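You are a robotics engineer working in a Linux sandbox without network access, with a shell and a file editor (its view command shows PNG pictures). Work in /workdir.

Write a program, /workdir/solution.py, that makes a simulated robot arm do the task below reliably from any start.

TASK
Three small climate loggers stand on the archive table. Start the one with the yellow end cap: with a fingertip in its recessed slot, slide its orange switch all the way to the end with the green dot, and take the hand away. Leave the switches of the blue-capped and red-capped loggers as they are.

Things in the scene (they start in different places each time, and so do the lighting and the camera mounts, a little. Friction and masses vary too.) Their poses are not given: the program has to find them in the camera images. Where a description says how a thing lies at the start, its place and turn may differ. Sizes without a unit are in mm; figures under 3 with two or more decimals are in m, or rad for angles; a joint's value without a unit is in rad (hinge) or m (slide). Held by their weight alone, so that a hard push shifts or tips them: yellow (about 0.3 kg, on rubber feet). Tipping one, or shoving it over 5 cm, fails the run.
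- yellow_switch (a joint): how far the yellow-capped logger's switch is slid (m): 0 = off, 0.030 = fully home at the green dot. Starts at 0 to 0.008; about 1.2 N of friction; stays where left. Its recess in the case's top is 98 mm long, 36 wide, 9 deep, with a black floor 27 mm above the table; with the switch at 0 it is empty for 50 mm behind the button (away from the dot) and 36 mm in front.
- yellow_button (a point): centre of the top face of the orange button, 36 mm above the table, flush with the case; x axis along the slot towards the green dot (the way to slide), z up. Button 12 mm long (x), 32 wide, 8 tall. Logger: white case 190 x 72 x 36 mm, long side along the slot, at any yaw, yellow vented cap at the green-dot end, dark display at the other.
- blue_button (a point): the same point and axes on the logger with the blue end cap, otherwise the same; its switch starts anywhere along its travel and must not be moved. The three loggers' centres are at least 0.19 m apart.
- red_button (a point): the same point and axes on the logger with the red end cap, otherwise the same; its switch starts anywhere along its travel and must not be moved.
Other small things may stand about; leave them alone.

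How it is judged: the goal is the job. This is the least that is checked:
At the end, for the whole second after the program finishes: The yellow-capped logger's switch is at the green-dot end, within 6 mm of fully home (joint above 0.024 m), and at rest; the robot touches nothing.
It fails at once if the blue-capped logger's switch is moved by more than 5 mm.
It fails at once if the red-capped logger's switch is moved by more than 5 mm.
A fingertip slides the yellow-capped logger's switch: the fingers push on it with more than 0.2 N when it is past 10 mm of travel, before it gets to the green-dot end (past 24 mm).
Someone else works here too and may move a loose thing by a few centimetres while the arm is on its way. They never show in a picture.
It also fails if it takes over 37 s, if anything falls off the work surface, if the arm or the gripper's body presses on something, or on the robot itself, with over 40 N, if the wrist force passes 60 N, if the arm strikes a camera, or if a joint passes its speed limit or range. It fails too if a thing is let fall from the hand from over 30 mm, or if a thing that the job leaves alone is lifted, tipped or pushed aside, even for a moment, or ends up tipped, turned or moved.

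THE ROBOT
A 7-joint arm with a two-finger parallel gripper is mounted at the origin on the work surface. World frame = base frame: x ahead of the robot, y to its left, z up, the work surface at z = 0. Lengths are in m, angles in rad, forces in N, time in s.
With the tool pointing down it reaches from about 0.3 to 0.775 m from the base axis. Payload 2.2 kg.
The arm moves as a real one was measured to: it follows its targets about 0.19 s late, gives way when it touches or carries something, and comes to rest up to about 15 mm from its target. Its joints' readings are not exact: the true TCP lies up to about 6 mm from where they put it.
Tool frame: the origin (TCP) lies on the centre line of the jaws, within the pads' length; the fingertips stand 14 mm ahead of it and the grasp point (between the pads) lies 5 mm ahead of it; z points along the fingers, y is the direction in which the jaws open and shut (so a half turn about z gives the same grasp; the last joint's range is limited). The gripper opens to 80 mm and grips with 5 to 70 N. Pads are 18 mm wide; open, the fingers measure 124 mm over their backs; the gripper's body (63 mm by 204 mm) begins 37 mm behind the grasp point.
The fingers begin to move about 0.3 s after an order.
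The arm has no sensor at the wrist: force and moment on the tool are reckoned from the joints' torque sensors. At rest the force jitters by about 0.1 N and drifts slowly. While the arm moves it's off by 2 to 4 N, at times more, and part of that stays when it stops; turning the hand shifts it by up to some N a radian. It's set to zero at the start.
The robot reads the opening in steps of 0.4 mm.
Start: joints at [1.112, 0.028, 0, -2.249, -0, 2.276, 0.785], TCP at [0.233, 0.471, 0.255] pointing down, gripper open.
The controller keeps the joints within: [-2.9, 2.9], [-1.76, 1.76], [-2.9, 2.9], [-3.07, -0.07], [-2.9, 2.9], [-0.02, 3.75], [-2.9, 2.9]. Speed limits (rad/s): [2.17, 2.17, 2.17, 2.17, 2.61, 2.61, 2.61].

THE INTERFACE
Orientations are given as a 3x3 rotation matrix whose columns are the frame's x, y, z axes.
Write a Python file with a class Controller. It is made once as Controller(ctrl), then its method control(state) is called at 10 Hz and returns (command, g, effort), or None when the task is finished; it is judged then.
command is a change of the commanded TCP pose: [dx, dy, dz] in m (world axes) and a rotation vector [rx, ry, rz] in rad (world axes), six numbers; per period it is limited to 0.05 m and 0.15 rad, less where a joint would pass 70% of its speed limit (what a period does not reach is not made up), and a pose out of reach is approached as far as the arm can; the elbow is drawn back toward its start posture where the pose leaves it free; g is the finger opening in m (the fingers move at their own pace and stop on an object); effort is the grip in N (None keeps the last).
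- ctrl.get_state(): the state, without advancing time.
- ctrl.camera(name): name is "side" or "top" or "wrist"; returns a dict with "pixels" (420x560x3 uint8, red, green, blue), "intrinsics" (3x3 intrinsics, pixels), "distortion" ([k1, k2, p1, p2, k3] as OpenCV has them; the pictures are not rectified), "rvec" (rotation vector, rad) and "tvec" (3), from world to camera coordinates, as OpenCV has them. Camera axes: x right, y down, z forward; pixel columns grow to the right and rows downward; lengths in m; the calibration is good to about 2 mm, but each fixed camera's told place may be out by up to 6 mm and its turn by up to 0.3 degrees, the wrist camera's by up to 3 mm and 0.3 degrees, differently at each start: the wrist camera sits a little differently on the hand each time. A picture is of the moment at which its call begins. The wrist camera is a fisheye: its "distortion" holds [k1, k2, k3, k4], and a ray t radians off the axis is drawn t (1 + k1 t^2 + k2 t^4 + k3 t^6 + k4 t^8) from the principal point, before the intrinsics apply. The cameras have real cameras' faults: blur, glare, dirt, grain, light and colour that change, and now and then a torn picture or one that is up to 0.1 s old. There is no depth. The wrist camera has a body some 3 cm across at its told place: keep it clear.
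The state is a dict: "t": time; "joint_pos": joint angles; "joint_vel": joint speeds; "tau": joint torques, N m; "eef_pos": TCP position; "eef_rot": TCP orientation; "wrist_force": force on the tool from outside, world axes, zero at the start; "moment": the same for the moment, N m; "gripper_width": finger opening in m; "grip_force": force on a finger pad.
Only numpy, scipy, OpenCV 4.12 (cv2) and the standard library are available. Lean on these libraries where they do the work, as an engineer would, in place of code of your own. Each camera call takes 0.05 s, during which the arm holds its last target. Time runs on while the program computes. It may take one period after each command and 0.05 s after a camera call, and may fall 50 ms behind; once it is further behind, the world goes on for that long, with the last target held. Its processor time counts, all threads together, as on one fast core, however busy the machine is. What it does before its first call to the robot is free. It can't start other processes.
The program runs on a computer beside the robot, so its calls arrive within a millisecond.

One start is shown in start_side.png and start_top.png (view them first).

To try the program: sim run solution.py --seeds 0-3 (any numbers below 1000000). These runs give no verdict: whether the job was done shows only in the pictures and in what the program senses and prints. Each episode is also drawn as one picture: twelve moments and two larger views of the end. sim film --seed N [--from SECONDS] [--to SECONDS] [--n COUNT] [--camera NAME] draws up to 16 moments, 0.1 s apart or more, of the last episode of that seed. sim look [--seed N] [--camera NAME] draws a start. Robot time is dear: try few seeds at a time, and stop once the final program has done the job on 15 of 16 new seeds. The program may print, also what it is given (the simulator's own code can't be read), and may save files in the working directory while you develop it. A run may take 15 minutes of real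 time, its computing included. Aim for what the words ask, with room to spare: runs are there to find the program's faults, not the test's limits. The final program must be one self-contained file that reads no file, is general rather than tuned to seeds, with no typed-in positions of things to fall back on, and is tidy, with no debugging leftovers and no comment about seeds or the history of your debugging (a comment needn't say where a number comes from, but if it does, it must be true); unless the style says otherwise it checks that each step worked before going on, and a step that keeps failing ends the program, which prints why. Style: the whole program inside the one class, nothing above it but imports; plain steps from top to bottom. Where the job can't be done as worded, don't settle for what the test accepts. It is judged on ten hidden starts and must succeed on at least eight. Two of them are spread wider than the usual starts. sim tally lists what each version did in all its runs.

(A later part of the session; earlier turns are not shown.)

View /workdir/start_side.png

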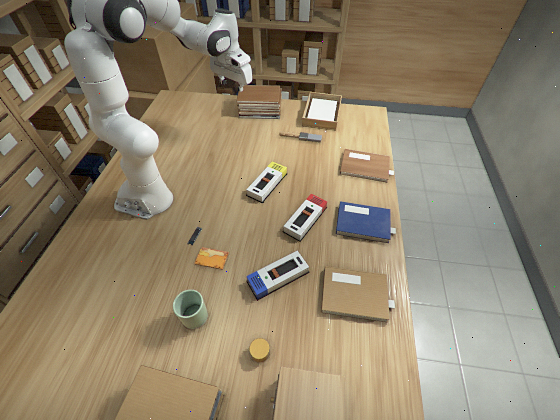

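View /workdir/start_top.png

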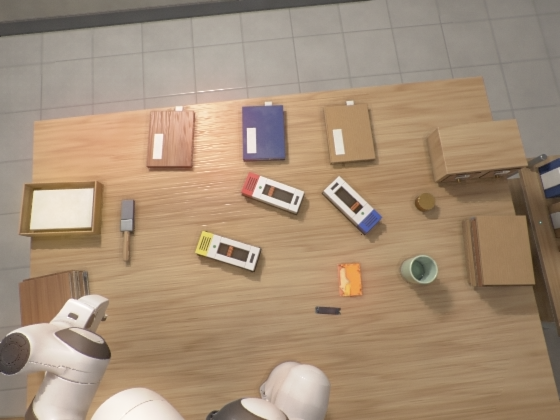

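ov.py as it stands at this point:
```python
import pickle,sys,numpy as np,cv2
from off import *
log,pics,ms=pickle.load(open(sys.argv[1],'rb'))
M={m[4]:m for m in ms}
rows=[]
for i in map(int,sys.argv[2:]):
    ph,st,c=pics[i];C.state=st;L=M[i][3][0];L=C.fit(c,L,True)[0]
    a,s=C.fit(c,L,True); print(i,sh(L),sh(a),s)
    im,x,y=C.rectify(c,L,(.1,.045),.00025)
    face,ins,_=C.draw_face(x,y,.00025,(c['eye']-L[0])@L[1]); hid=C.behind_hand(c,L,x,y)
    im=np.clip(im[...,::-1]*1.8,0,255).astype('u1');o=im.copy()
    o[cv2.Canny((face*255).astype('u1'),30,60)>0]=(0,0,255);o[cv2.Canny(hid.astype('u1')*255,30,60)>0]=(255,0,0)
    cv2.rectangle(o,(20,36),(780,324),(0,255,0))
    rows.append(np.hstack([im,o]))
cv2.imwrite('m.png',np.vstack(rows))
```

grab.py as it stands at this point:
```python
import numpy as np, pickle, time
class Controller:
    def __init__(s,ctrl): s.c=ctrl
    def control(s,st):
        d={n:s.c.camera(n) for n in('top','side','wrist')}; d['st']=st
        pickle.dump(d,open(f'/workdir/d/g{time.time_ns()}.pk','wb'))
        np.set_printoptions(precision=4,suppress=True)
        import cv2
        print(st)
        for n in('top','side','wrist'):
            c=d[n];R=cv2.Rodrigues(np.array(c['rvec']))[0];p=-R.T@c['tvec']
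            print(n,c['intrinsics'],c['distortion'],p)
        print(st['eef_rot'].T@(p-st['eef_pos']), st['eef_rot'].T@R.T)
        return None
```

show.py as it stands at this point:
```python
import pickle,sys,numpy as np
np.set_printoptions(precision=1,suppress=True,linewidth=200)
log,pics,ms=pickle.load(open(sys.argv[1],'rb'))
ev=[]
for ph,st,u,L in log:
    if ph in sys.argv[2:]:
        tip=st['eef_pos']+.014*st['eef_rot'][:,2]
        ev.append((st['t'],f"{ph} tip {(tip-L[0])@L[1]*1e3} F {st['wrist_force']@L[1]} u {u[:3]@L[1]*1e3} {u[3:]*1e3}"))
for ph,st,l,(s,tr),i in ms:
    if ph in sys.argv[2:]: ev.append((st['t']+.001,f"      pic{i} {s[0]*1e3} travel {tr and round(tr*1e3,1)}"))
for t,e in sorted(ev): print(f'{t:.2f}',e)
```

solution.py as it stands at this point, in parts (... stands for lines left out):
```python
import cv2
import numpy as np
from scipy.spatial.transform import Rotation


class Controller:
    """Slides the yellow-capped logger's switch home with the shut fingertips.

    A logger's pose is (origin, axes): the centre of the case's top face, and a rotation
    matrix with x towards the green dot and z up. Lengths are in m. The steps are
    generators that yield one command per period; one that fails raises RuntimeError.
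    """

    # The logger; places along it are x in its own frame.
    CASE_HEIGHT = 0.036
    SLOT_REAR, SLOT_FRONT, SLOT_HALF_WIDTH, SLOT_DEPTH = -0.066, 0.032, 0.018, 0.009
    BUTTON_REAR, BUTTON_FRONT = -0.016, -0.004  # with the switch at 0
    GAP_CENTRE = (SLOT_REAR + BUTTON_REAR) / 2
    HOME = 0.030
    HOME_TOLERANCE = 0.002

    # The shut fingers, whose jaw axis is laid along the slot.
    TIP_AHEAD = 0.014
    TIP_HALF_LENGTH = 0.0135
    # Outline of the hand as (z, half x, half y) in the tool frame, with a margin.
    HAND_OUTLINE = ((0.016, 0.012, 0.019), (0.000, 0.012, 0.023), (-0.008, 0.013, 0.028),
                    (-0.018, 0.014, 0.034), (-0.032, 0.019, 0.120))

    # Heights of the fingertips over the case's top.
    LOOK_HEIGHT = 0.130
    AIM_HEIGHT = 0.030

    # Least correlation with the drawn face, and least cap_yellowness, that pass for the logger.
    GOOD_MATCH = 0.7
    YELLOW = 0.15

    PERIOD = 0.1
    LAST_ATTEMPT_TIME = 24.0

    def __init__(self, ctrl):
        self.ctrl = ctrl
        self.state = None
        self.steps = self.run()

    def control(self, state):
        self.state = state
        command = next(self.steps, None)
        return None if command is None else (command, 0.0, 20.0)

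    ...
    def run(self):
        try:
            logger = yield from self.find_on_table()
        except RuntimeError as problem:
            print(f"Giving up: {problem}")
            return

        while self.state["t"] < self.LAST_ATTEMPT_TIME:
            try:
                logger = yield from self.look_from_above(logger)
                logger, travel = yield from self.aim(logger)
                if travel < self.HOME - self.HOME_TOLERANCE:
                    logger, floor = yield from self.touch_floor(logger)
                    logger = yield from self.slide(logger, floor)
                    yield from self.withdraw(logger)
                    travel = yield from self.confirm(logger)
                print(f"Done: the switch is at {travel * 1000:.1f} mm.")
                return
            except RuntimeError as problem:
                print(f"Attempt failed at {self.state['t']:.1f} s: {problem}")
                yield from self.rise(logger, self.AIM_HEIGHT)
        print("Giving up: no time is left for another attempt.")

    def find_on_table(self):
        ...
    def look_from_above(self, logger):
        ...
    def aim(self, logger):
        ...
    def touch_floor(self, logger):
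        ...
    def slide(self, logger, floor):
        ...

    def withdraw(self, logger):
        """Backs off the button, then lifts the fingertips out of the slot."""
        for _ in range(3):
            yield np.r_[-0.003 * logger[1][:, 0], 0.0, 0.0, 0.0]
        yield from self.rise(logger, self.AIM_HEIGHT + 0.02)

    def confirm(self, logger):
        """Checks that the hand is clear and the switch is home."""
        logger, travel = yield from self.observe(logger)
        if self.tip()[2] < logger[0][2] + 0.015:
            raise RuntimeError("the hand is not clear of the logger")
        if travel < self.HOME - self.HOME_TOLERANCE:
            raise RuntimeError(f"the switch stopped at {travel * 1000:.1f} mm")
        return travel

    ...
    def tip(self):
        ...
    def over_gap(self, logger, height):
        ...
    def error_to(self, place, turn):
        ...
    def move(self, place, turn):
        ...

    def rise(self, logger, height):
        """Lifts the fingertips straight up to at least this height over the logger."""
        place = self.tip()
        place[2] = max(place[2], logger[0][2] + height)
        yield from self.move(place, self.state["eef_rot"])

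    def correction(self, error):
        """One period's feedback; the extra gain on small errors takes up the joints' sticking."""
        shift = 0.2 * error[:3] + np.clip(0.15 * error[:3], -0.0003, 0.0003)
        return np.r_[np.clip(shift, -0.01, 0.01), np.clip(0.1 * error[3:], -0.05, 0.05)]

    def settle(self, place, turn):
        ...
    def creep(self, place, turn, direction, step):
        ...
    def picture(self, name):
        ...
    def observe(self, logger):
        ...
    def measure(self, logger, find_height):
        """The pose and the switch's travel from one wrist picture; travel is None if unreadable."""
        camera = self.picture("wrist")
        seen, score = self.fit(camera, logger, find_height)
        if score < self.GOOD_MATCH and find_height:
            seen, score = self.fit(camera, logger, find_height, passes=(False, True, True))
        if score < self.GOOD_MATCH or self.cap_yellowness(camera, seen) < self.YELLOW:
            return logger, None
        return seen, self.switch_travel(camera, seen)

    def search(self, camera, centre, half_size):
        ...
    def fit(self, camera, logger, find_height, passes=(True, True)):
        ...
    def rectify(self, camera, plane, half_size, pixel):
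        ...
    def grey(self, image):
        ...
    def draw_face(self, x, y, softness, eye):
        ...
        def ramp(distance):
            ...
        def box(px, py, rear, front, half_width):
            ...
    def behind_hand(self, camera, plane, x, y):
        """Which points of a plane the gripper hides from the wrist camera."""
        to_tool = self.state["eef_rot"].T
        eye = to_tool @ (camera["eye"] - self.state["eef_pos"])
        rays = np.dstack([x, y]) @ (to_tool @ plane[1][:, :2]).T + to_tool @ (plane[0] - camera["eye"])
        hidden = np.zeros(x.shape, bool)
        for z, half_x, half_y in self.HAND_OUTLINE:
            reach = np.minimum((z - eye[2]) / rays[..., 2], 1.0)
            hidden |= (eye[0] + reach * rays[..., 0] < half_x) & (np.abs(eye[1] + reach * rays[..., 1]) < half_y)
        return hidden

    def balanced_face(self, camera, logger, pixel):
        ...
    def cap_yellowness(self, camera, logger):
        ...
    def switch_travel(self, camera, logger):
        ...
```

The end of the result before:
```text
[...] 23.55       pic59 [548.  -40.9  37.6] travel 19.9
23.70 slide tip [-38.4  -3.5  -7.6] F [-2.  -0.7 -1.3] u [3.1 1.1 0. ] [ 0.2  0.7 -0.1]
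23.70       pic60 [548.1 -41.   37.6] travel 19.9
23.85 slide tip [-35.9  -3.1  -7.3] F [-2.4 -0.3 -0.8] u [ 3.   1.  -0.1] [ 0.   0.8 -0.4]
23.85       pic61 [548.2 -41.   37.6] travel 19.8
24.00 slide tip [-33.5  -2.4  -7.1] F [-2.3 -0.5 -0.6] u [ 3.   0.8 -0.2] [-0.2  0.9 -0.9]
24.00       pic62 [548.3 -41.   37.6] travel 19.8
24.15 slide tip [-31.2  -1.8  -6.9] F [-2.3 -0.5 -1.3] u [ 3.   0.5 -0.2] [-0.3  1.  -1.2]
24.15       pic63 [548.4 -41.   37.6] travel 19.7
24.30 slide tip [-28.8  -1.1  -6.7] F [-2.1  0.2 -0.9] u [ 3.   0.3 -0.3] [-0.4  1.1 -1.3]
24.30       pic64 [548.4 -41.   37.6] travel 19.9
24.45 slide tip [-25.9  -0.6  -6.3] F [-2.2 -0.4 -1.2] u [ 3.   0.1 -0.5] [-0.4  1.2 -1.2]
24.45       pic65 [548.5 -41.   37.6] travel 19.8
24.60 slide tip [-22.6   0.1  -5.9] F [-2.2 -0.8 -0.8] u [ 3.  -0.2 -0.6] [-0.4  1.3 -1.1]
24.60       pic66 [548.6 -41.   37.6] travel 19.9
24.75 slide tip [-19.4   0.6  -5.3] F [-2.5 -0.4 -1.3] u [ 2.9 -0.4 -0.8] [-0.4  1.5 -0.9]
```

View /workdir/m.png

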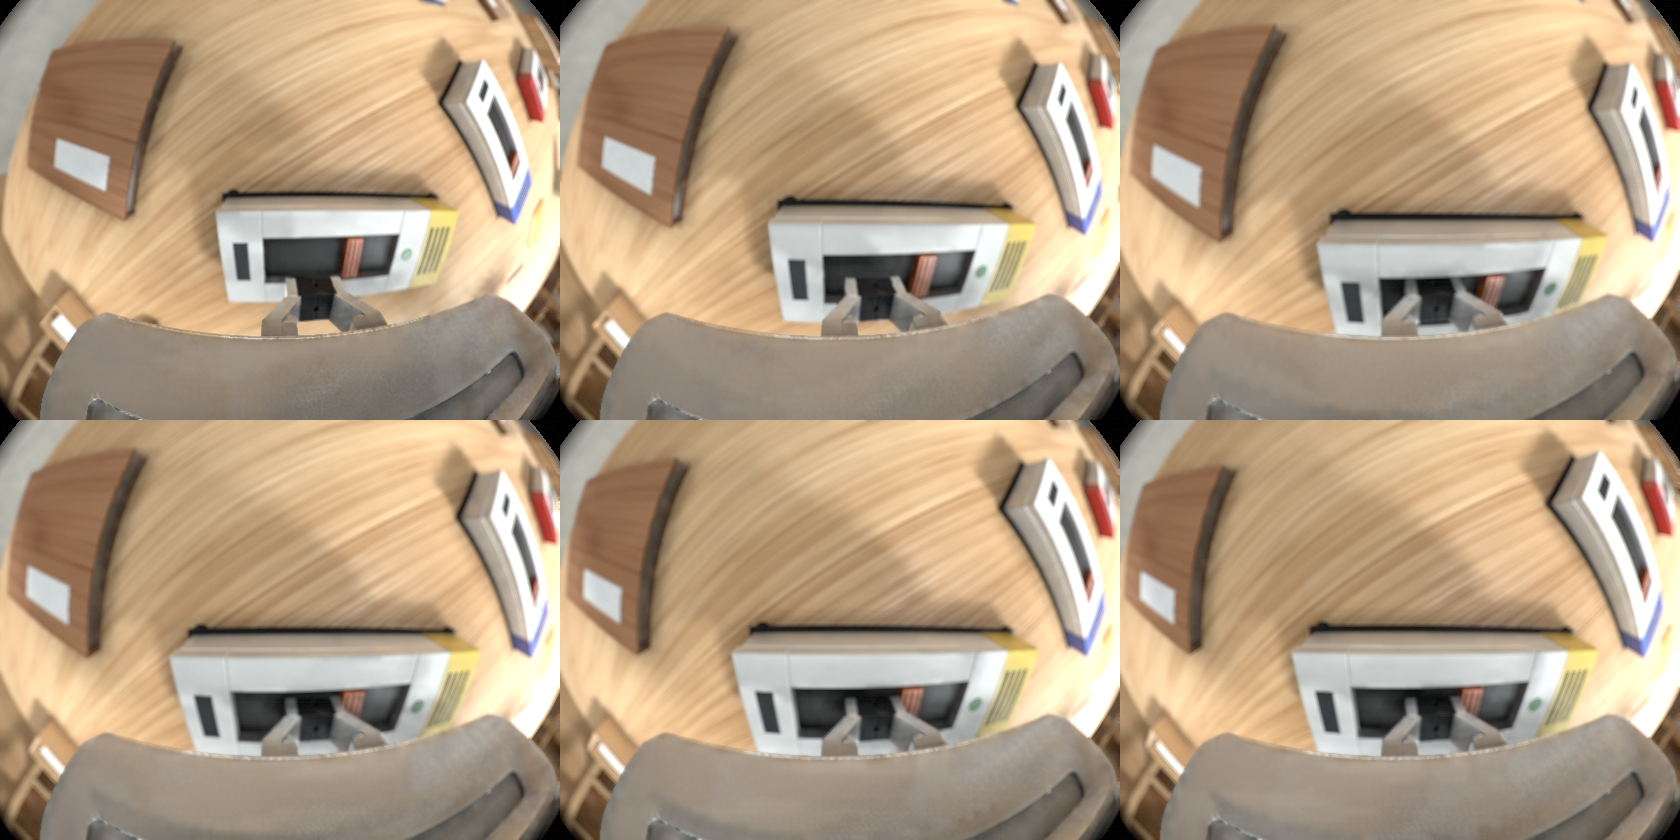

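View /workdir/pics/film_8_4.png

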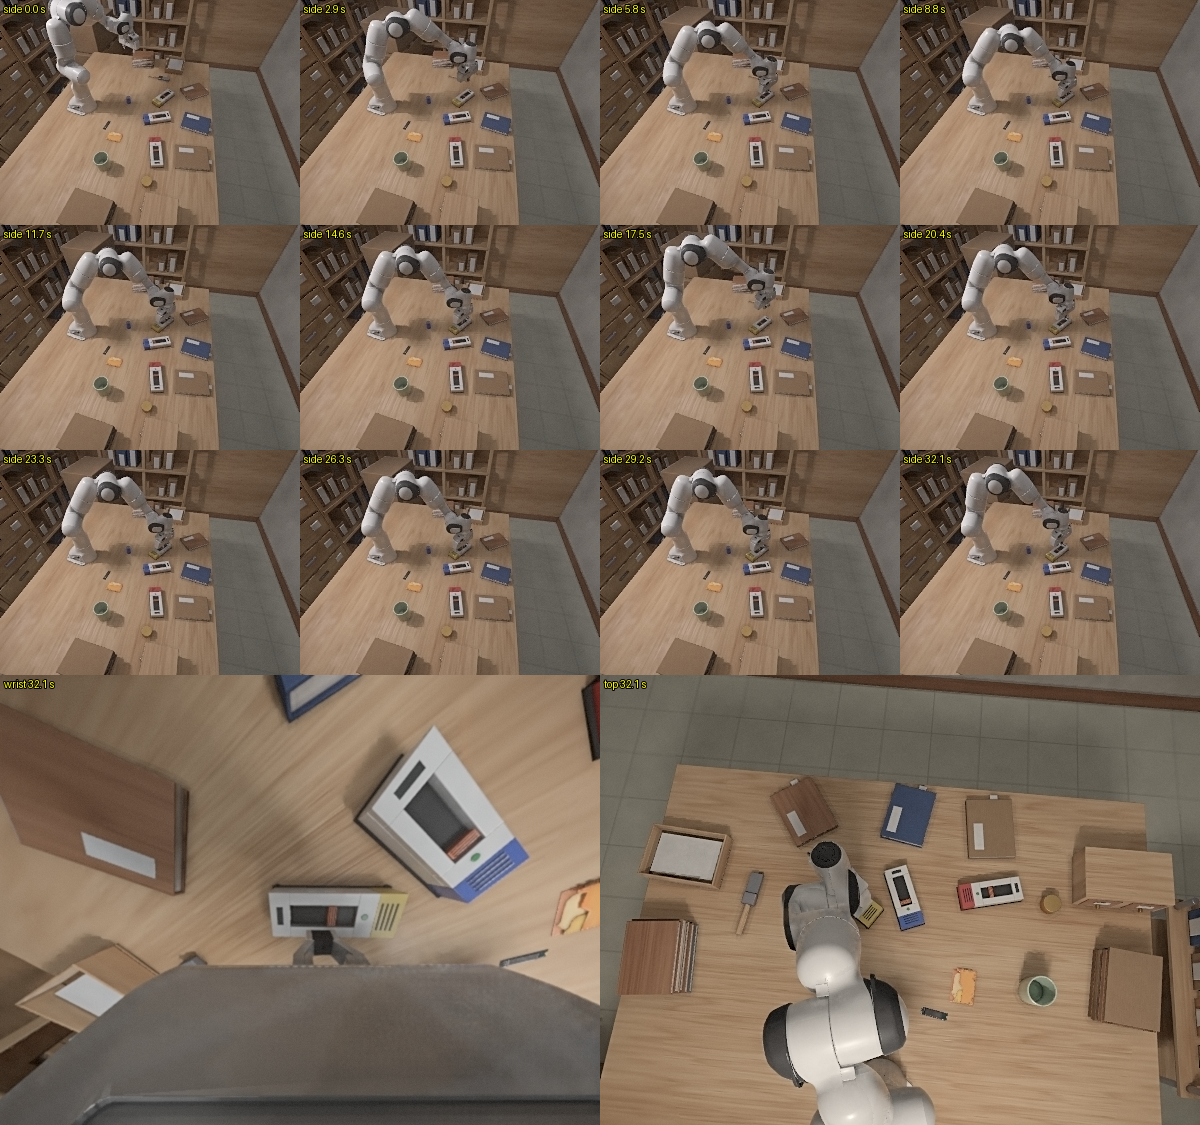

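```bash
cd /workdir; python3 - <<'E'
s=open('solution.py').read()
def rep(a,b):
    global s
    assert s.count(a)==1,a
    s=s.replace(a,b)
rep('''    """Slides the yellow-capped logger's switch home with the shut fingertips.

''','''    """Slides the yellow-capped logger's switch home with a fingertip in its slot.

    The logger's feet hold little better than its switch does, so a plain push may drag it
    along. The fingers therefore enter the slot shut and open there: one slides the button
    while the other braces the case at the slot's rear wall.

''')
rep("        self.state = None\n","        self.state = None\n        self.opening = 0.0\n")
rep("(command, 0.0, 20.0)","(command, self.opening, self.EFFORT)")
rep("    PERIOD = 0.1\n","    EFFORT = 8.0\n    PERIOD = 0.1\n")
rep("TIP_HALF_LENGTH = 0.0135","TIP_THICKNESS = 0.015")
rep("    # The shut fingers, whose jaw axis is laid along the slot.","    # The fingers, whose jaw axis is laid along the slot.")
rep("# Outline of the hand as","# Outline of the shut hand as")
rep('''                    logger = yield from self.slide(logger, floor)
''','''                    height = yield from self.ease_off_floor(logger, floor)
                    logger = yield from self.slide(logger, height)
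''')
rep("                yield from self.rise(logger, self.AIM_HEIGHT)\n","                yield from self.withdraw(logger)\n")
a=s.index("    def slide");b=s.index("    def confirm")
s=s[:a]+'''    def ease_off_floor(self, logger, floor):
        """Lifts the fingertips just off the floor; returns the height to hold, from the case's top."""
        height = floor + 0.0025 - logger[0][2]
        for _ in range(25):
            if self.tip()[2] > floor + 0.0007:
                return height
            yield self.creep(*self.over_gap(logger, height), logger[1][:, 2], 0.001)
        raise RuntimeError("the fingertips would not come off the slot's floor")

    def slide(self, logger, height):
        """Opens the fingers as the hand advances, so that the rear one stays at the slot's rear wall."""
        start, forward = logger[0], logger[1][:, 0]
        gap_at_home = self.BUTTON_REAR + self.HOME - self.SLOT_REAR
        full_opening = gap_at_home - 2 * self.TIP_THICKNESS
        end = self.SLOT_REAR + gap_at_home / 2
        free_force = self.state["wrist_force"]
        deadline = self.state["t"] + 8.0
        periods_at_end = 0
        while periods_at_end < 8:
            logger, travel = self.measure(logger, find_height=False)
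            if travel is not None and travel > self.HOME - 0.0005:
                break
            if np.linalg.norm(logger[0] - start) > 0.012:
                raise RuntimeError("the logger is being pushed along")
            if np.linalg.norm((self.state["wrist_force"] - free_force)[:2]) > 12.0:
                raise RuntimeError("the fingertips jammed in the slot")
            if self.state["t"] > deadline:
                raise RuntimeError("the slide took too long")

            # The fingers are ordered a little ahead, as they answer late and must reach the stop.
            left = max(end - (self.tip() - start) @ forward, 0.0)
            self.opening = max(self.opening, full_opening - 2 * left + 0.003)
            arrived = left < 0.001
            periods_at_end += arrived
            step = 0.0 if arrived else np.clip(0.25 * left, 0.0006, 0.0012)
            yield self.creep(*self.over_gap(logger, height), forward, step)
        return logger

    def withdraw(self, logger):
        """Shuts the fingers to let go of the button and the wall, then lifts them straight up."""
        let_go = max(self.state["gripper_width"] - 0.015, 0.002)
        self.opening = 0.0
        for _ in range(15):
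            if self.state["gripper_width"] < let_go:
                break
            yield np.zeros(6)
        place = self.tip()
        place[2] = max(place[2], logger[0][2] + self.CLEAR_HEIGHT)
        yield from self.move(place, self.state["eef_rot"])

'''+s[b:]
a=s.index("    def rise");b=s.index("    def correction")
s=s[:a]+s[b:]
rep("    AIM_HEIGHT = 0.030\n","    CLEAR_HEIGHT = 0.050\n    AIM_HEIGHT = 0.030\n")
rep('''        if score < self.GOOD_MATCH and find_height:
            seen, score = self.fit(camera, logger, find_height, passes=(False, True, True))
''','''        if find_height:
            from_afar = self.fit(camera, logger, find_height, passes=(False, True, True))
            seen, score = max((seen, score), from_afar, key=lambda result: result[1])
''')
rep('''            hidden |= (eye[0] + reach * rays[..., 0] < half_x) & (np.abs(eye[1] + reach * rays[..., 1]) < half_y)
''','''            aside = np.abs(eye[1] + reach * rays[..., 1]) - self.state["gripper_width"] / 2
            hidden |= (eye[0] + reach * rays[..., 0] < half_x) & (aside < half_y)
''')
open('solution.py','w').write(s)
w=open('wrap.txt').read()
w=w.replace("touch_floor slide withdraw","touch_floor ease_off_floor slide withdraw").replace("pickle.dump((s.log,s.pics,s.ms),open(fn,'wb'))","pickle.dump((s.log,s.pics[:70],s.ms),open(fn,'wb'))")
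w=w.replace("s.log.append((s.phase,st,u[0],","s.log.append((s.phase,dict(st,g=u[1]),u[0],")
w=w.replace("            if l is not None: s.L=l","""            if n=='slide':
                M=[m for m in s.ms if m[0]=='slide']; txt+=f" w {s.state['gripper_width']*1e3:.1f} shift {(l[0]-a[0][0])@l[1]*1e3} max {max(np.linalg.norm(m[3][0][0]-a[0][0]) for m in M)*1e3:.1f} lost {sum(m[3][1] is None for m in M)}/{len(M)}"
            if l is not None: s.L=l""").replace("precision=4","precision=1")
open('wrap.txt','w').write(w)
t=open('show.py').read().replace("{u[3:]*1e3}\"","w {st['gripper_width']*1e3:.1f}/{st['g']*1e3:.1f} gf {st['grip_force']:.1f}\"")
open('show.py','w').write(t)
E
rm d/r1799213907842252545.pk; cat solution.py wrap.txt > dev.py; sim run dev.py --seeds 3-4 | tee out; python3 show.py $(grep -o '/workdir/d/r.*pk' out | tail -1) ease_off_floor slide withdraw confirm
```

```text
seed 3: ran (16.01 s, 0.81 s of it while the program computed)
  peaks (forces smoothed over 0.04 s; joint_speed as a share of its limit): {'wrist_N': 8.53, 'joint_speed': 0.29}
  printed:
    0.1 find_on_table [542.2 -56.5  36. ] yaw 58.1 tip [283.5 541.6 204.2]
    3.6 look_from_above [542.1 -58.9  37.7] yaw 59.5 tip [-41.8   5.7 126.7]
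    5.3 aim [541.4 -57.4  37.6] yaw 59.6 travel 4.1 tip [-41.2   0.3  31.1]
    8.7 touch_floor [541.2 -56.7  37.6] yaw 59.5 tip [-40.8   0.1 -10. ]
    10.1 ease_off_floor  tip [-40.7  -2.3  -8.7]
    12.8 slide [538.  -53.5  37.6] yaw 59.2 w 51.9 shift [1.2 4.4 0. ] max 4.6 lost 0/19 tip [-25.3  -1.6  -7.7]
    14.5 withdraw  tip [-22.6  -4.2  52.6]
    14.7 confirm  tip [-23.1  -3.1  51.7]
    Done: the switch is at 29.3 mm.
    /workdir/d/r1799214031332370438.pk
seed 4: ran (17.07 s, 0.57 s of it while the program computed)
  peaks (forces smoothed over 0.04 s; joint_speed as a share of its limit): {'wrist_N': 8.07, 'joint_speed': 0.24}
  printed:
    0.1 find_on_table [565.  196.6  36. ] yaw -123.2 tip [ -47.1 -428.3  204.2]
    3.0 look_from_above [575.3 191.8  35.2] yaw -121.2 tip [-35.8  -9.9 128.3]
    5.4 aim [573.9 192.8  34.2] yaw -120.9 travel 5.1 tip [-41.1   0.6  30.4]
    8.9 touch_floor [573.6 193.5  34.2] yaw -120.9 tip [-40.4  -0.4  -6.5]
    11.1 ease_off_floor  tip [-43.    1.6  -5.3]
    13.9 slide [571.2 189.5  34.2] yaw -120.9 w 49.5 shift [4.7 0.  0. ] max 6.2 lost 0/20 tip [-29.1  -0.2  -3.9]
    15.6 withdraw  tip [-33.6   2.8  52.2]
    15.7 confirm  tip [-32.3   1.8  50.9]
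    Done: the switch is at 29.3 mm.
    /workdir/d/r1799214033646297889.pk
seed 3 drawn, picture: /workdir/pics/film_10_3.png
seed 4 drawn, picture: /workdir/pics/film_10_4.png
2 run
8.87 ease_off_floor tip [-40.4  -0.4  -6.5] F [-4.4 -0.9  5.6] u [-0.2  0.1  1. ] w 0.4/0.0 gf 3.1
8.97 ease_off_floor tip [-40.4  -0.4  -6.5] F [-4.  -1.   6.1] u [-0.2  0.1  1. ] w 0.4/0.0 gf 3.3
9.07 ease_off_floor tip [-40.4  -0.4  -6.5] F [-3.7 -1.3  6.1] u [-0.2  0.1  1. ] w 0.4/0.0 gf 3.4
9.17 ease_off_floor tip [-40.5  -0.4  -6.4] F [-3.4 -1.6  6.3] u [-0.2  0.1  1. ] w 0.4/0.0 gf 3.4
9.27 ease_off_floor tip [-40.5  -0.3  -6.4] F [-4.2 -0.8  4.2] u [-0.2  0.1  1. ] w 0.4/0.0 gf 2.4
9.37 ease_off_floor tip [-40.6  -0.2  -6.4] F [-4.2 -0.8  3.8] u [-0.2  0.1  1. ] w 0.4/0.0 gf 2.1
9.47 ease_off_floor tip [-40.7  -0.1  -6.4] F [-4.3 -0.5  3.3] u [-0.1  0.   1. ] w 0.4/0.0 gf 1.8
9.57 ease_off_floor tip [-40.9   0.1  -6.4] F [-4.3 -0.4  2.8] u [-0. -0.  1.] w 0.4/0.0 gf 1.5
9.67 ease_off_floor tip [-41.1   0.2  -6.3] F [-4.8  0.   2.3] u [ 0.  -0.1  1. ] w 0.4/0.0 gf 1.3
9.77 ease_off_floor tip [-41.3   0.3  -6.3] F [-5.4  0.6  0.8] u [ 0.1 -0.1  1. ] w 0.4/0.0 gf 0.6
9.87 ease_off_floor tip [-41.8   0.7  -6.3] F [-5.6  1.1  0.4] u [ 0.3 -0.2  1. ] w 0.4/0.0 gf 0.4
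9.97 ease_off_floor tip [-42.3   0.9  -6.3] F [-6.   1.5 -0.1] u [ 0.5 -0.3  1. ] w 0.4/0.0 gf 0.1
10.07 ease_off_floor tip [-42.7   1.   -6.1] F [-6.3  1.  -0.7] u [ 0.6 -0.4  1. ] w 0.4/0.0 gf 0.0
10.17 ease_off_floor tip [-43.   1.  -6.] F [-6.2  1.  -0.5] u [ 0.7 -0.4  1. ] w 0.4/0.0 gf 0.0
10.27 ease_off_floor tip [-43.    1.1  -6. ] F [-6.2  0.8 -0.5] u [ 0.7 -0.4  1. ] w 0.4/0.0 gf 0.0
10.37 ease_off_floor tip [-42.9   1.2  -6. ] F [-6.2  0.8 -0.4] u [ 0.7 -0.4  1. ] w 0.4/0.0 gf 0.0
10.47 ease_off_floor tip [-42.8   1.3  -6. ] F [-6.   0.7 -0.1] u [ 0.6 -0.4  1. ] w 0.4/0.0 gf 0.0
10.57 ease_off_floor tip [-42.7   1.4  -6. ] F [-6.3  0.6 -0.2] u [ 0.6 -0.5  1. ] w 0.4/0.0 gf 0.0
10.67 ease_off_floor tip [-42.6   1.5  -6. ] F [-6.2  0.6 -0.2] u [ 0.6 -0.5  1. ] w 0.4/0.0 gf 0.0
10.77 ease_off_floor tip [-42.5   1.6  -6. ] F [-6.1  0.5 -0.3] u [ 0.5 -0.5  1. ] w 0.4/0.0 gf 0.0
10.87 ease_off_floor tip [-42.5   1.6  -6. ] F [-6.1  0.3 -0.2] u [ 0.5 -0.5  1. ] w 0.4/0.0 gf 0.0
10.97 ease_off_floor tip [-42.7   1.5  -5.9] F [-6.3  0.5 -0.3] u [ 0.6 -0.5  1. ] w 0.4/0.0 gf 0.0
11.07 slide tip [-43.    1.6  -5.3] F [-6.2  0.5 -0.3] u [ 1.2 -0.4  0.5] w 0.4/19.1 gf 0.0
11.07       pic16 [574.3 193.9  34.2] travel 4.4
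11.22 slide tip [-43.5   1.9  -4. ] F [-5.9 -0.   0.1] u [ 1.2 -0.5  0. ] w 0.4/19.1 gf 0.0
11.22       pic17 [574.3 194.   34.2] travel 4.6
11.37 slide tip [-43.7   2.3  -3. ] F [-6.2 -0.6  0.3] u [ 1.2 -0.7 -0.3] w 0.4/19.1 gf 0.0
11.37       pic18 [574.4 194.1  34.2] travel 4.7
11.52 slide tip [-42.9   2.2  -2.9] F [-6.4 -0.5  0.1] u [ 1.2 -0.6 -0.4] w 6.6/19.1 gf 0.0
11.52       pic19 [574.4 194.2  34.2] travel 5.1
11.67 slide tip [-41.6   1.6  -3.3] F [-7.  -0.2 -0.4] u [ 1.2 -0.4 -0.2] w 17.8/21.9 gf 0.0
11.67       pic20 [574.4 194.3  34.2] travel 5.1
11.82 slide tip [-40.2   0.8  -3.6] F [-7.   0.3 -0.1] u [ 1.2 -0.2 -0.1] w 19.0/24.6 gf 0.0
11.82       pic21 [574.4 194.2  34.2] travel 5.3
11.97 slide tip [-38.9   0.2  -3.9] F [-7.   0.1  0. ] u [ 1.2 -0.  -0. ] w 19.0/27.3 gf 0.0
11.97       pic22 [574.3 194.2  34.2] travel 5.1
12.12 slide tip [-37.6  -0.2  -3.9] F [-7.2  0.6 -0.2] u [ 1.2  0.1 -0. ] w 21.3/29.9 gf 0.0
12.12       pic23 [574.2 194.3  34.2] travel 5.4
12.27 slide tip [-37.5  -0.3  -3.9] F [-8.5  0.6 -0.8] u [ 1.2  0.1 -0. ] w 24.0/30.0 gf 0.5
12.27       pic24 [573.5 193.3  34.2] travel 5.3
12.42 slide tip [-37.2  -0.4  -3.9] F [-8.7  0.3 -0.4] u [ 1.2  0.1 -0. ] w 26.7/30.6 gf 0.5
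12.42       pic25 [572.7 192.2  34.2] travel 5.8
12.57 slide tip [-36.   -0.5  -3.9] F [-8.4  0.  -0.9] u [ 1.2  0.1 -0. ] w 29.4/33.0 gf 0.7
12.57       pic26 [572.  191.1  34.2] travel 6.9
12.72 slide tip [-34.8  -0.4  -3.9] F [-8.5 -0.2 -0.1] u [ 1.2  0.1 -0. ] w 29.8/35.4 gf 0.7
12.72       pic27 [571.6 190.2  34.2] travel 7.5
12.87 slide tip [-33.7  -0.4  -3.9] F [-8.3 -0.1 -0.3] u [ 1.2  0.1 -0. ] w 30.6/37.5 gf 0.6
12.87       pic28 [571.2 189.6  34.2] travel 8.0
13.02 slide tip [-32.   -0.4  -3.9] F [-8.  -0.5  0.1] u [ 1.2  0.1 -0. ] w 32.5/41.0 gf 0.7
13.02       pic29 [570.8 189.   34.2] travel 10.1
13.17 slide tip [-30.3  -0.3  -3.9] F [-7.9 -0.8  0.4] u [ 1.1  0.1 -0. ] w 34.8/44.3 gf 0.7
13.17       pic30 [570.6 188.5  34.2] travel 12.4
13.32 slide tip [-28.9  -0.3  -4. ] F [-8.5 -0.6  1. ] u [0.7 0.1 0. ] w 37.2/47.2 gf 0.7
13.32       pic31 [570.4 188.2  34.2] travel 14.6
13.47 slide tip [-27.5  -0.2  -3.9] F [-8.1 -0.7  0. ] u [ 0.6  0.1 -0. ] w 40.2/50.0 gf 0.8
13.47       pic32 [570.5 188.3  34.2] travel 17.9
13.62 slide tip [-26.2  -0.2  -3.9] F [-8.  -0.8  0.3] u [-0.   0.1 -0. ] w 43.7/52.6 gf 0.9
13.62       pic33 [570.6 188.7  34.2] travel 21.4
13.77 slide tip [-25.1  -0.2  -3.9] F [-7.7 -0.9 -0.1] u [-0.   0.1 -0. ] w 46.8/53.0 gf 1.1
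13.77       pic34 [570.8 189.   34.2] travel 24.7
13.92 withdraw tip [-29.1  -0.2  -3.9] F [-7.1 -1.   0.9] u [0. 0. 0.] w 49.5/0.0 gf 1.5
13.92       pic35 [571.2 189.5  34.2] travel 32.6
14.07 withdraw tip [-28.6  -0.1  -3.9] F [-6.8 -0.2  0.9] u [0. 0. 0.] w 51.9/0.0 gf 8.0
14.17 withdraw tip [-28.6  -0.1  -3.9] F [-7.  -0.5  1. ] u [0. 0. 0.] w 51.9/0.0 gf 8.0
14.27 withdraw tip [-28.6  -0.1  -3.9] F [-7.1 -0.6  1. ] u [0. 0. 0.] w 51.9/0.0 gf 8.0
14.37 withdraw tip [-28.8  -0.1  -3.8] F [-7.7 -0.2  0.9] u [0. 0. 0.] w 46.8/0.0 gf 0.0
14.47 withdraw tip [-29.   -0.1  -3.8] F [-7.8 -0.2  0.7] u [0. 0. 0.] w 37.2/0.0 gf 0.0
14.57 withdraw tip [-29.   -0.1  -3.8] F [-7.8 -0.2  0.8] u [0.  0.  2.7] w 27.5/0.0 gf 0.0
14.67 withdraw tip [-29.   -0.1  -3.8] F [-7.9 -0.2  0.7] u [0.  0.  7.5] w 17.4/0.0 gf 0.0
14.77 withdraw tip [-29.2   0.   -3.3] F [-7.4 -0.1  0.4] u [ 0.   0.  10.8] w 7.4/0.0 gf 0.0
14.87 withdraw tip [-30.2   0.8  -0.6] F [-7.1 -0.2 -0.1] u [ 0.  0. 12.] w 1.2/0.0 gf 0.0
14.97 withdraw tip [-32.1   2.2   5.5] F [-5.7  1.1 -1.1] u [ 0.   0.  10.8] w 0.4/0.0 gf 0.0
15.07 withdraw tip [-33.9   3.6  15. ] F [-4.5  0.7 -0.6] u [0.  0.  7.5] w 0.4/0.0 gf 0.0
15.17 withdraw tip [-34.9   4.2  26.8] F [-5.1  0.3 -0.6] u [0.  0.  2.7] w 0.4/0.0 gf 0.0
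15.27 withdraw tip [-35.3   4.3  38.5] F [-5.8  0.1 -1.2] u [0. 0. 0.] w 0.4/0.0 gf 0.0
15.37 withdraw tip [-35.1   4.   47.4] F [-5.3 -0.2  1.2] u [0. 0. 0.] w 0.4/0.0 gf 0.0
15.47 withdraw tip [-34.4   3.4  51.8] F [-5.7 -1.   1.1] u [0. 0. 0.] w 0.4/0.0 gf 0.0
15.57 confirm tip [-33.6   2.8  52.2] F [-5.3 -0.3  0.6] u [0. 0. 0.] w 0.4/0.0 gf 0.0
15.57       pic36 [572.4 189.   34.4] travel 29.3
15.72       pic37 [572.2 189.   34.2] travel 29.3
```

```bash
cd /workdir; python3 show.py d/r1799214031332370438.pk ease_off_floor slide withdraw confirm;  python3 ov.py d/r1799214031332370438.pk 3 15 20 26 32
```

View /workdir/m.png

```text
8.66 ease_off_floor tip [-40.8   0.1 -10. ] F [-3.4  1.3  4.4] u [-0.1 -0.   1. ] w 0.4/0.0 gf 3.0
8.76 ease_off_floor tip [-40.9   0.  -10. ] F [-3.4  1.7  5.2] u [-0.1 -0.   1. ] w 0.4/0.0 gf 3.3
8.86 ease_off_floor tip [-40.9   0.  -10. ] F [-3.6  2.1  5.7] u [-0. -0.  1.] w 0.4/0.0 gf 3.6
8.96 ease_off_floor tip [-40.9   0.  -10.1] F [-3.6  2.6  6.2] u [-0. -0.  1.] w 0.4/0.0 gf 3.9
9.06 ease_off_floor tip [-40.9   0.  -10.1] F [-3.5  2.5  5.4] u [-0. -0.  1.] w 0.4/0.0 gf 3.5
9.16 ease_off_floor tip [-40.9  -0.  -10. ] F [-3.4  2.3  4.8] u [-0.1  0.   1. ] w 0.4/0.0 gf 3.2
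9.26 ease_off_floor tip [-40.8  -0.  -10. ] F [-3.4  2.2  4.3] u [-0.1  0.   1. ] w 0.4/0.0 gf 2.9
9.36 ease_off_floor tip [-40.9  -0.  -10. ] F [-3.3  2.   3.6] u [-0.  0.  1.] w 0.4/0.0 gf 2.5
9.46 ease_off_floor tip [-40.9  -0.  -10. ] F [-3.2  1.9  2.9] u [-0.1  0.   1. ] w 0.4/0.0 gf 2.2
9.56 ease_off_floor tip [-40.8  -0.1 -10. ] F [-3.2  1.6  2.4] u [-0.1  0.   1. ] w 0.4/0.0 gf 1.9
9.66 ease_off_floor tip [-40.8  -0.1 -10. ] F [-3.   1.5  1.7] u [-0.1  0.   1. ] w 0.4/0.0 gf 1.6
9.76 ease_off_floor tip [-40.8  -0.1  -9.9] F [-2.9  1.3  1.1] u [-0.1  0.   1. ] w 0.4/0.0 gf 1.2
9.86 ease_off_floor tip [-40.8  -0.1  -9.9] F [-2.8  0.8 -0.1] u [-0.1  0.1  1. ] w 0.4/0.0 gf 0.7
9.96 ease_off_floor tip [-40.8  -1.   -9.4] F [-2.4 -0.7 -1.1] u [-0.1  0.3  1. ] w 0.4/0.0 gf 0.0
10.06 slide tip [-40.7  -2.3  -8.7] F [-2.  -0.5 -1.3] u [1.2 0.8 0.4] w 0.4/23.6 gf 0.0
10.06       pic15 [541.  -56.5  37.6] travel 4.0
10.21 slide tip [-40.8  -3.1  -8.3] F [-2.2 -0.7 -1.3] u [1.3 1.  0.3] w 0.4/23.6 gf 0.0
10.21       pic16 [541.1 -56.5  37.6] travel 4.1
10.36 slide tip [-40.1  -2.9  -8.3] F [-2.6 -0.7 -1.5] u [1.2 1.  0.3] w 0.4/24.7 gf 0.0
10.36       pic17 [541.1 -56.5  37.6] travel 4.0
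10.51 slide tip [-38.6  -2.4  -8.3] F [-2.7 -0.  -1.2] u [1.2 0.8 0.3] w 6.6/27.7 gf 0.0
10.51       pic18 [541.2 -56.5  37.6] travel 4.0
10.66 slide tip [-37.2  -2.   -8.1] F [-2.3 -0.3 -1.7] u [1.2 0.7 0.2] w 20.5/30.6 gf 0.0
10.66       pic19 [541.2 -56.5  37.6] travel 4.0
10.81 slide tip [-36.2  -1.7  -7.9] F [-3.7 -0.6 -2. ] u [1.2 0.6 0.1] w 24.4/32.5 gf 0.6
10.81       pic20 [541.3 -56.2  37.6] travel 4.2
10.96 slide tip [-36.2  -1.7  -7.9] F [-3.7  0.  -1.5] u [1.2 0.6 0.1] w 27.1/32.5 gf 0.6
10.96       pic21 [541.3 -56.2  37.6] travel 5.4
11.11 slide tip [-35.4  -1.5  -7.8] F [-3.2 -1.5 -2.2] u [1.2 0.6 0.1] w 30.2/34.1 gf 0.8
11.11       pic22 [541.2 -56.2  37.6] travel 7.7
11.26 slide tip [-34.1  -0.9  -7.8] F [-3.4 -1.4 -2.4] u [1.2 0.6 0.1] w 32.1/36.7 gf 0.8
11.26       pic23 [540.9 -55.7  37.6] travel 9.9
11.41 slide tip [-33.7  -0.8  -7.9] F [-3.8 -1.1 -2.4] u [1.2 0.6 0.1] w 32.5/37.6 gf 0.6
11.41       pic24 [540.9 -55.3  37.6] travel 10.2
11.56 slide tip [-32.6  -0.3  -7.9] F [-3.7 -1.1 -2.9] u [1.2 0.6 0.1] w 34.1/39.8 gf 0.7
11.56       pic25 [540.8 -54.8  37.6] travel 11.4
11.71 slide tip [-31.    0.2  -7.8] F [-3.5 -0.8 -2.8] u [1.2 0.6 0.1] w 36.4/43.0 gf 0.8
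11.71       pic26 [540.5 -54.2  37.6] travel 13.8
11.86 slide tip [-30.    0.7  -7.8] F [-3.8 -0.9 -3.3] u [1.  0.6 0.1] w 37.5/45.0 gf 0.7
11.86       pic27 [540.4 -53.5  37.6] travel 14.8
12.01 slide tip [-28.8   1.1  -7.8] F [-3.4 -1.1 -3.3] u [0.7 0.6 0.1] w 39.5/47.3 gf 0.8
12.01       pic28 [540.1 -53.2  37.6] travel 16.9
12.16 slide tip [-27.4   1.7  -7.8] F [-2.8 -1.3 -3.9] u [0.6 0.6 0.1] w 42.6/50.2 gf 1.0
12.16       pic29 [539.6 -53.   37.6] travel 19.9
12.31 slide tip [-26.4   2.1  -7.8] F [-2.7 -1.7 -3.6] u [-0.   0.6  0.1] w 44.5/52.3 gf 1.0
12.31       pic30 [539.3 -52.8  37.6] travel 22.1
12.46 slide tip [-25.4   2.4  -7.7] F [-2.8 -1.7 -3.6] u [-0.   0.6  0.1] w 46.8/53.0 gf 1.1
12.46       pic31 [538.9 -52.9  37.6] travel 24.6
12.61 slide tip [-24.6   2.7  -7.7] F [-1.9 -1.6 -4.1] u [-0.   0.6  0.1] w 49.5/53.0 gf 1.3
12.61       pic32 [538.4 -53.2  37.6] travel 27.3
12.76 withdraw tip [-25.3  -1.6  -7.7] F [-2.5 -1.2 -3.7] u [0. 0. 0.] w 51.9/0.0 gf 7.4
12.76       pic33 [538.  -53.5  37.6] travel 33.2
12.91 withdraw tip [-25.3  -1.6  -7.7] F [-2.2 -1.2 -4. ] u [0. 0. 0.] w 51.9/0.0 gf 8.0
13.01 withdraw tip [-25.3  -1.6  -7.7] F [-2.2 -1.2 -4. ] u [0. 0. 0.] w 51.9/0.0 gf 8.0
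13.11 withdraw tip [-25.3  -1.6  -7.8] F [-2.4 -1.2 -4. ] u [0. 0. 0.] w 51.9/0.0 gf 8.0
13.21 withdraw tip [-25.2  -1.7  -7.5] F [-2.3 -0.6 -2.7] u [0. 0. 0.] w 46.8/0.0 gf 0.0
13.31 withdraw tip [-25.1  -2.   -7. ] F [-2.3 -0.5 -2.8] u [0. 0. 0.] w 37.2/0.0 gf 0.0
13.41 withdraw tip [-25.   -2.1  -6.7] F [-2.3 -0.7 -3.3] u [0.  0.  2.2] w 27.5/0.0 gf 0.0
13.51 withdraw tip [-24.9  -2.2  -6.6] F [-2.2 -0.6 -3.1] u [0.  0.  6.1] w 17.4/0.0 gf 0.0
13.61 withdraw tip [-24.8  -2.3  -6.2] F [-2.1 -0.6 -3.9] u [0.  0.  9.2] w 7.4/0.0 gf 0.0
13.71 withdraw tip [-24.3  -3.3  -4.1] F [-1.9 -0.7 -3.5] u [ 0.   0.  10.9] w 1.2/0.0 gf 0.0
13.81 withdraw tip [-23.7  -4.5   0.7] F [-2.3 -0.2 -2.4] u [ 0.   0.  10.9] w 0.4/0.0 gf 0.0
13.91 withdraw tip [-23.1  -5.5   8.8] F [-2.2 -0.2 -2.9] u [0.  0.  9.2] w 0.4/0.0 gf 0.0
14.01 withdraw tip [-22.4  -6.3  19.6] F [-1.5 -1.1 -2. ] u [0.  0.  6.1] w 0.4/0.0 gf 0.0
14.11 withdraw tip [-22.   -6.7  31.4] F [-1.5 -0.2 -2. ] u [0.  0.  2.2] w 0.4/0.0 gf 0.0
14.21 withdraw tip [-21.8  -6.6  41.9] F [-1.4 -0.8 -1. ] u [0. 0. 0.] w 0.4/0.0 gf 0.0
14.31 withdraw tip [-21.9  -6.   49.1] F [-1.9 -0.9 -2.3] u [0. 0. 0.] w 0.4/0.0 gf 0.0
14.41 withdraw tip [-22.3  -5.1  52.4] F [-2.3 -1.6 -2.1] u [0. 0. 0.] w 0.4/0.0 gf 0.0
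14.51 confirm tip [-22.6  -4.2  52.6] F [-2.1 -1.1 -2.4] u [0. 0. 0.] w 0.4/0.0 gf 0.0
14.51       pic34 [538.6 -54.5  37.7] travel 29.4
14.66       pic35 [538.6 -54.5  37.7] travel 29.3
3 (array([ 0.5414, -0.0574,  0.0376]), np.float64(59.55)) (array([ 0.5414, -0.0574,  0.0376]), np.float64(59.55)) 0.9073115652786905
15 (array([ 0.5408, -0.0564,  0.0376]), np.float64(59.75)) (array([ 0.5408, -0.0564,  0.0377]), np.float64(59.73)) 0.823026531181325
20 (array([ 0.5414, -0.0565,  0.0378]), np.float64(59.61)) (array([ 0.5414, -0.0565,  0.0378]), np.float64(59.61)) 0.8624827175857445
26 (array([ 0.5405, -0.0545,  0.0379]), np.float64(59.39)) (array([ 0.5406, -0.0545,  0.0379]), np.float64(59.4)) 0.8783834640477025
32 (array([ 0.5384, -0.0536,  0.0379]), np.float64(59.17)) (array([ 0.5384, -0.0536,  0.0379]), np.float64(59.17)) 0.9043367860131354
```

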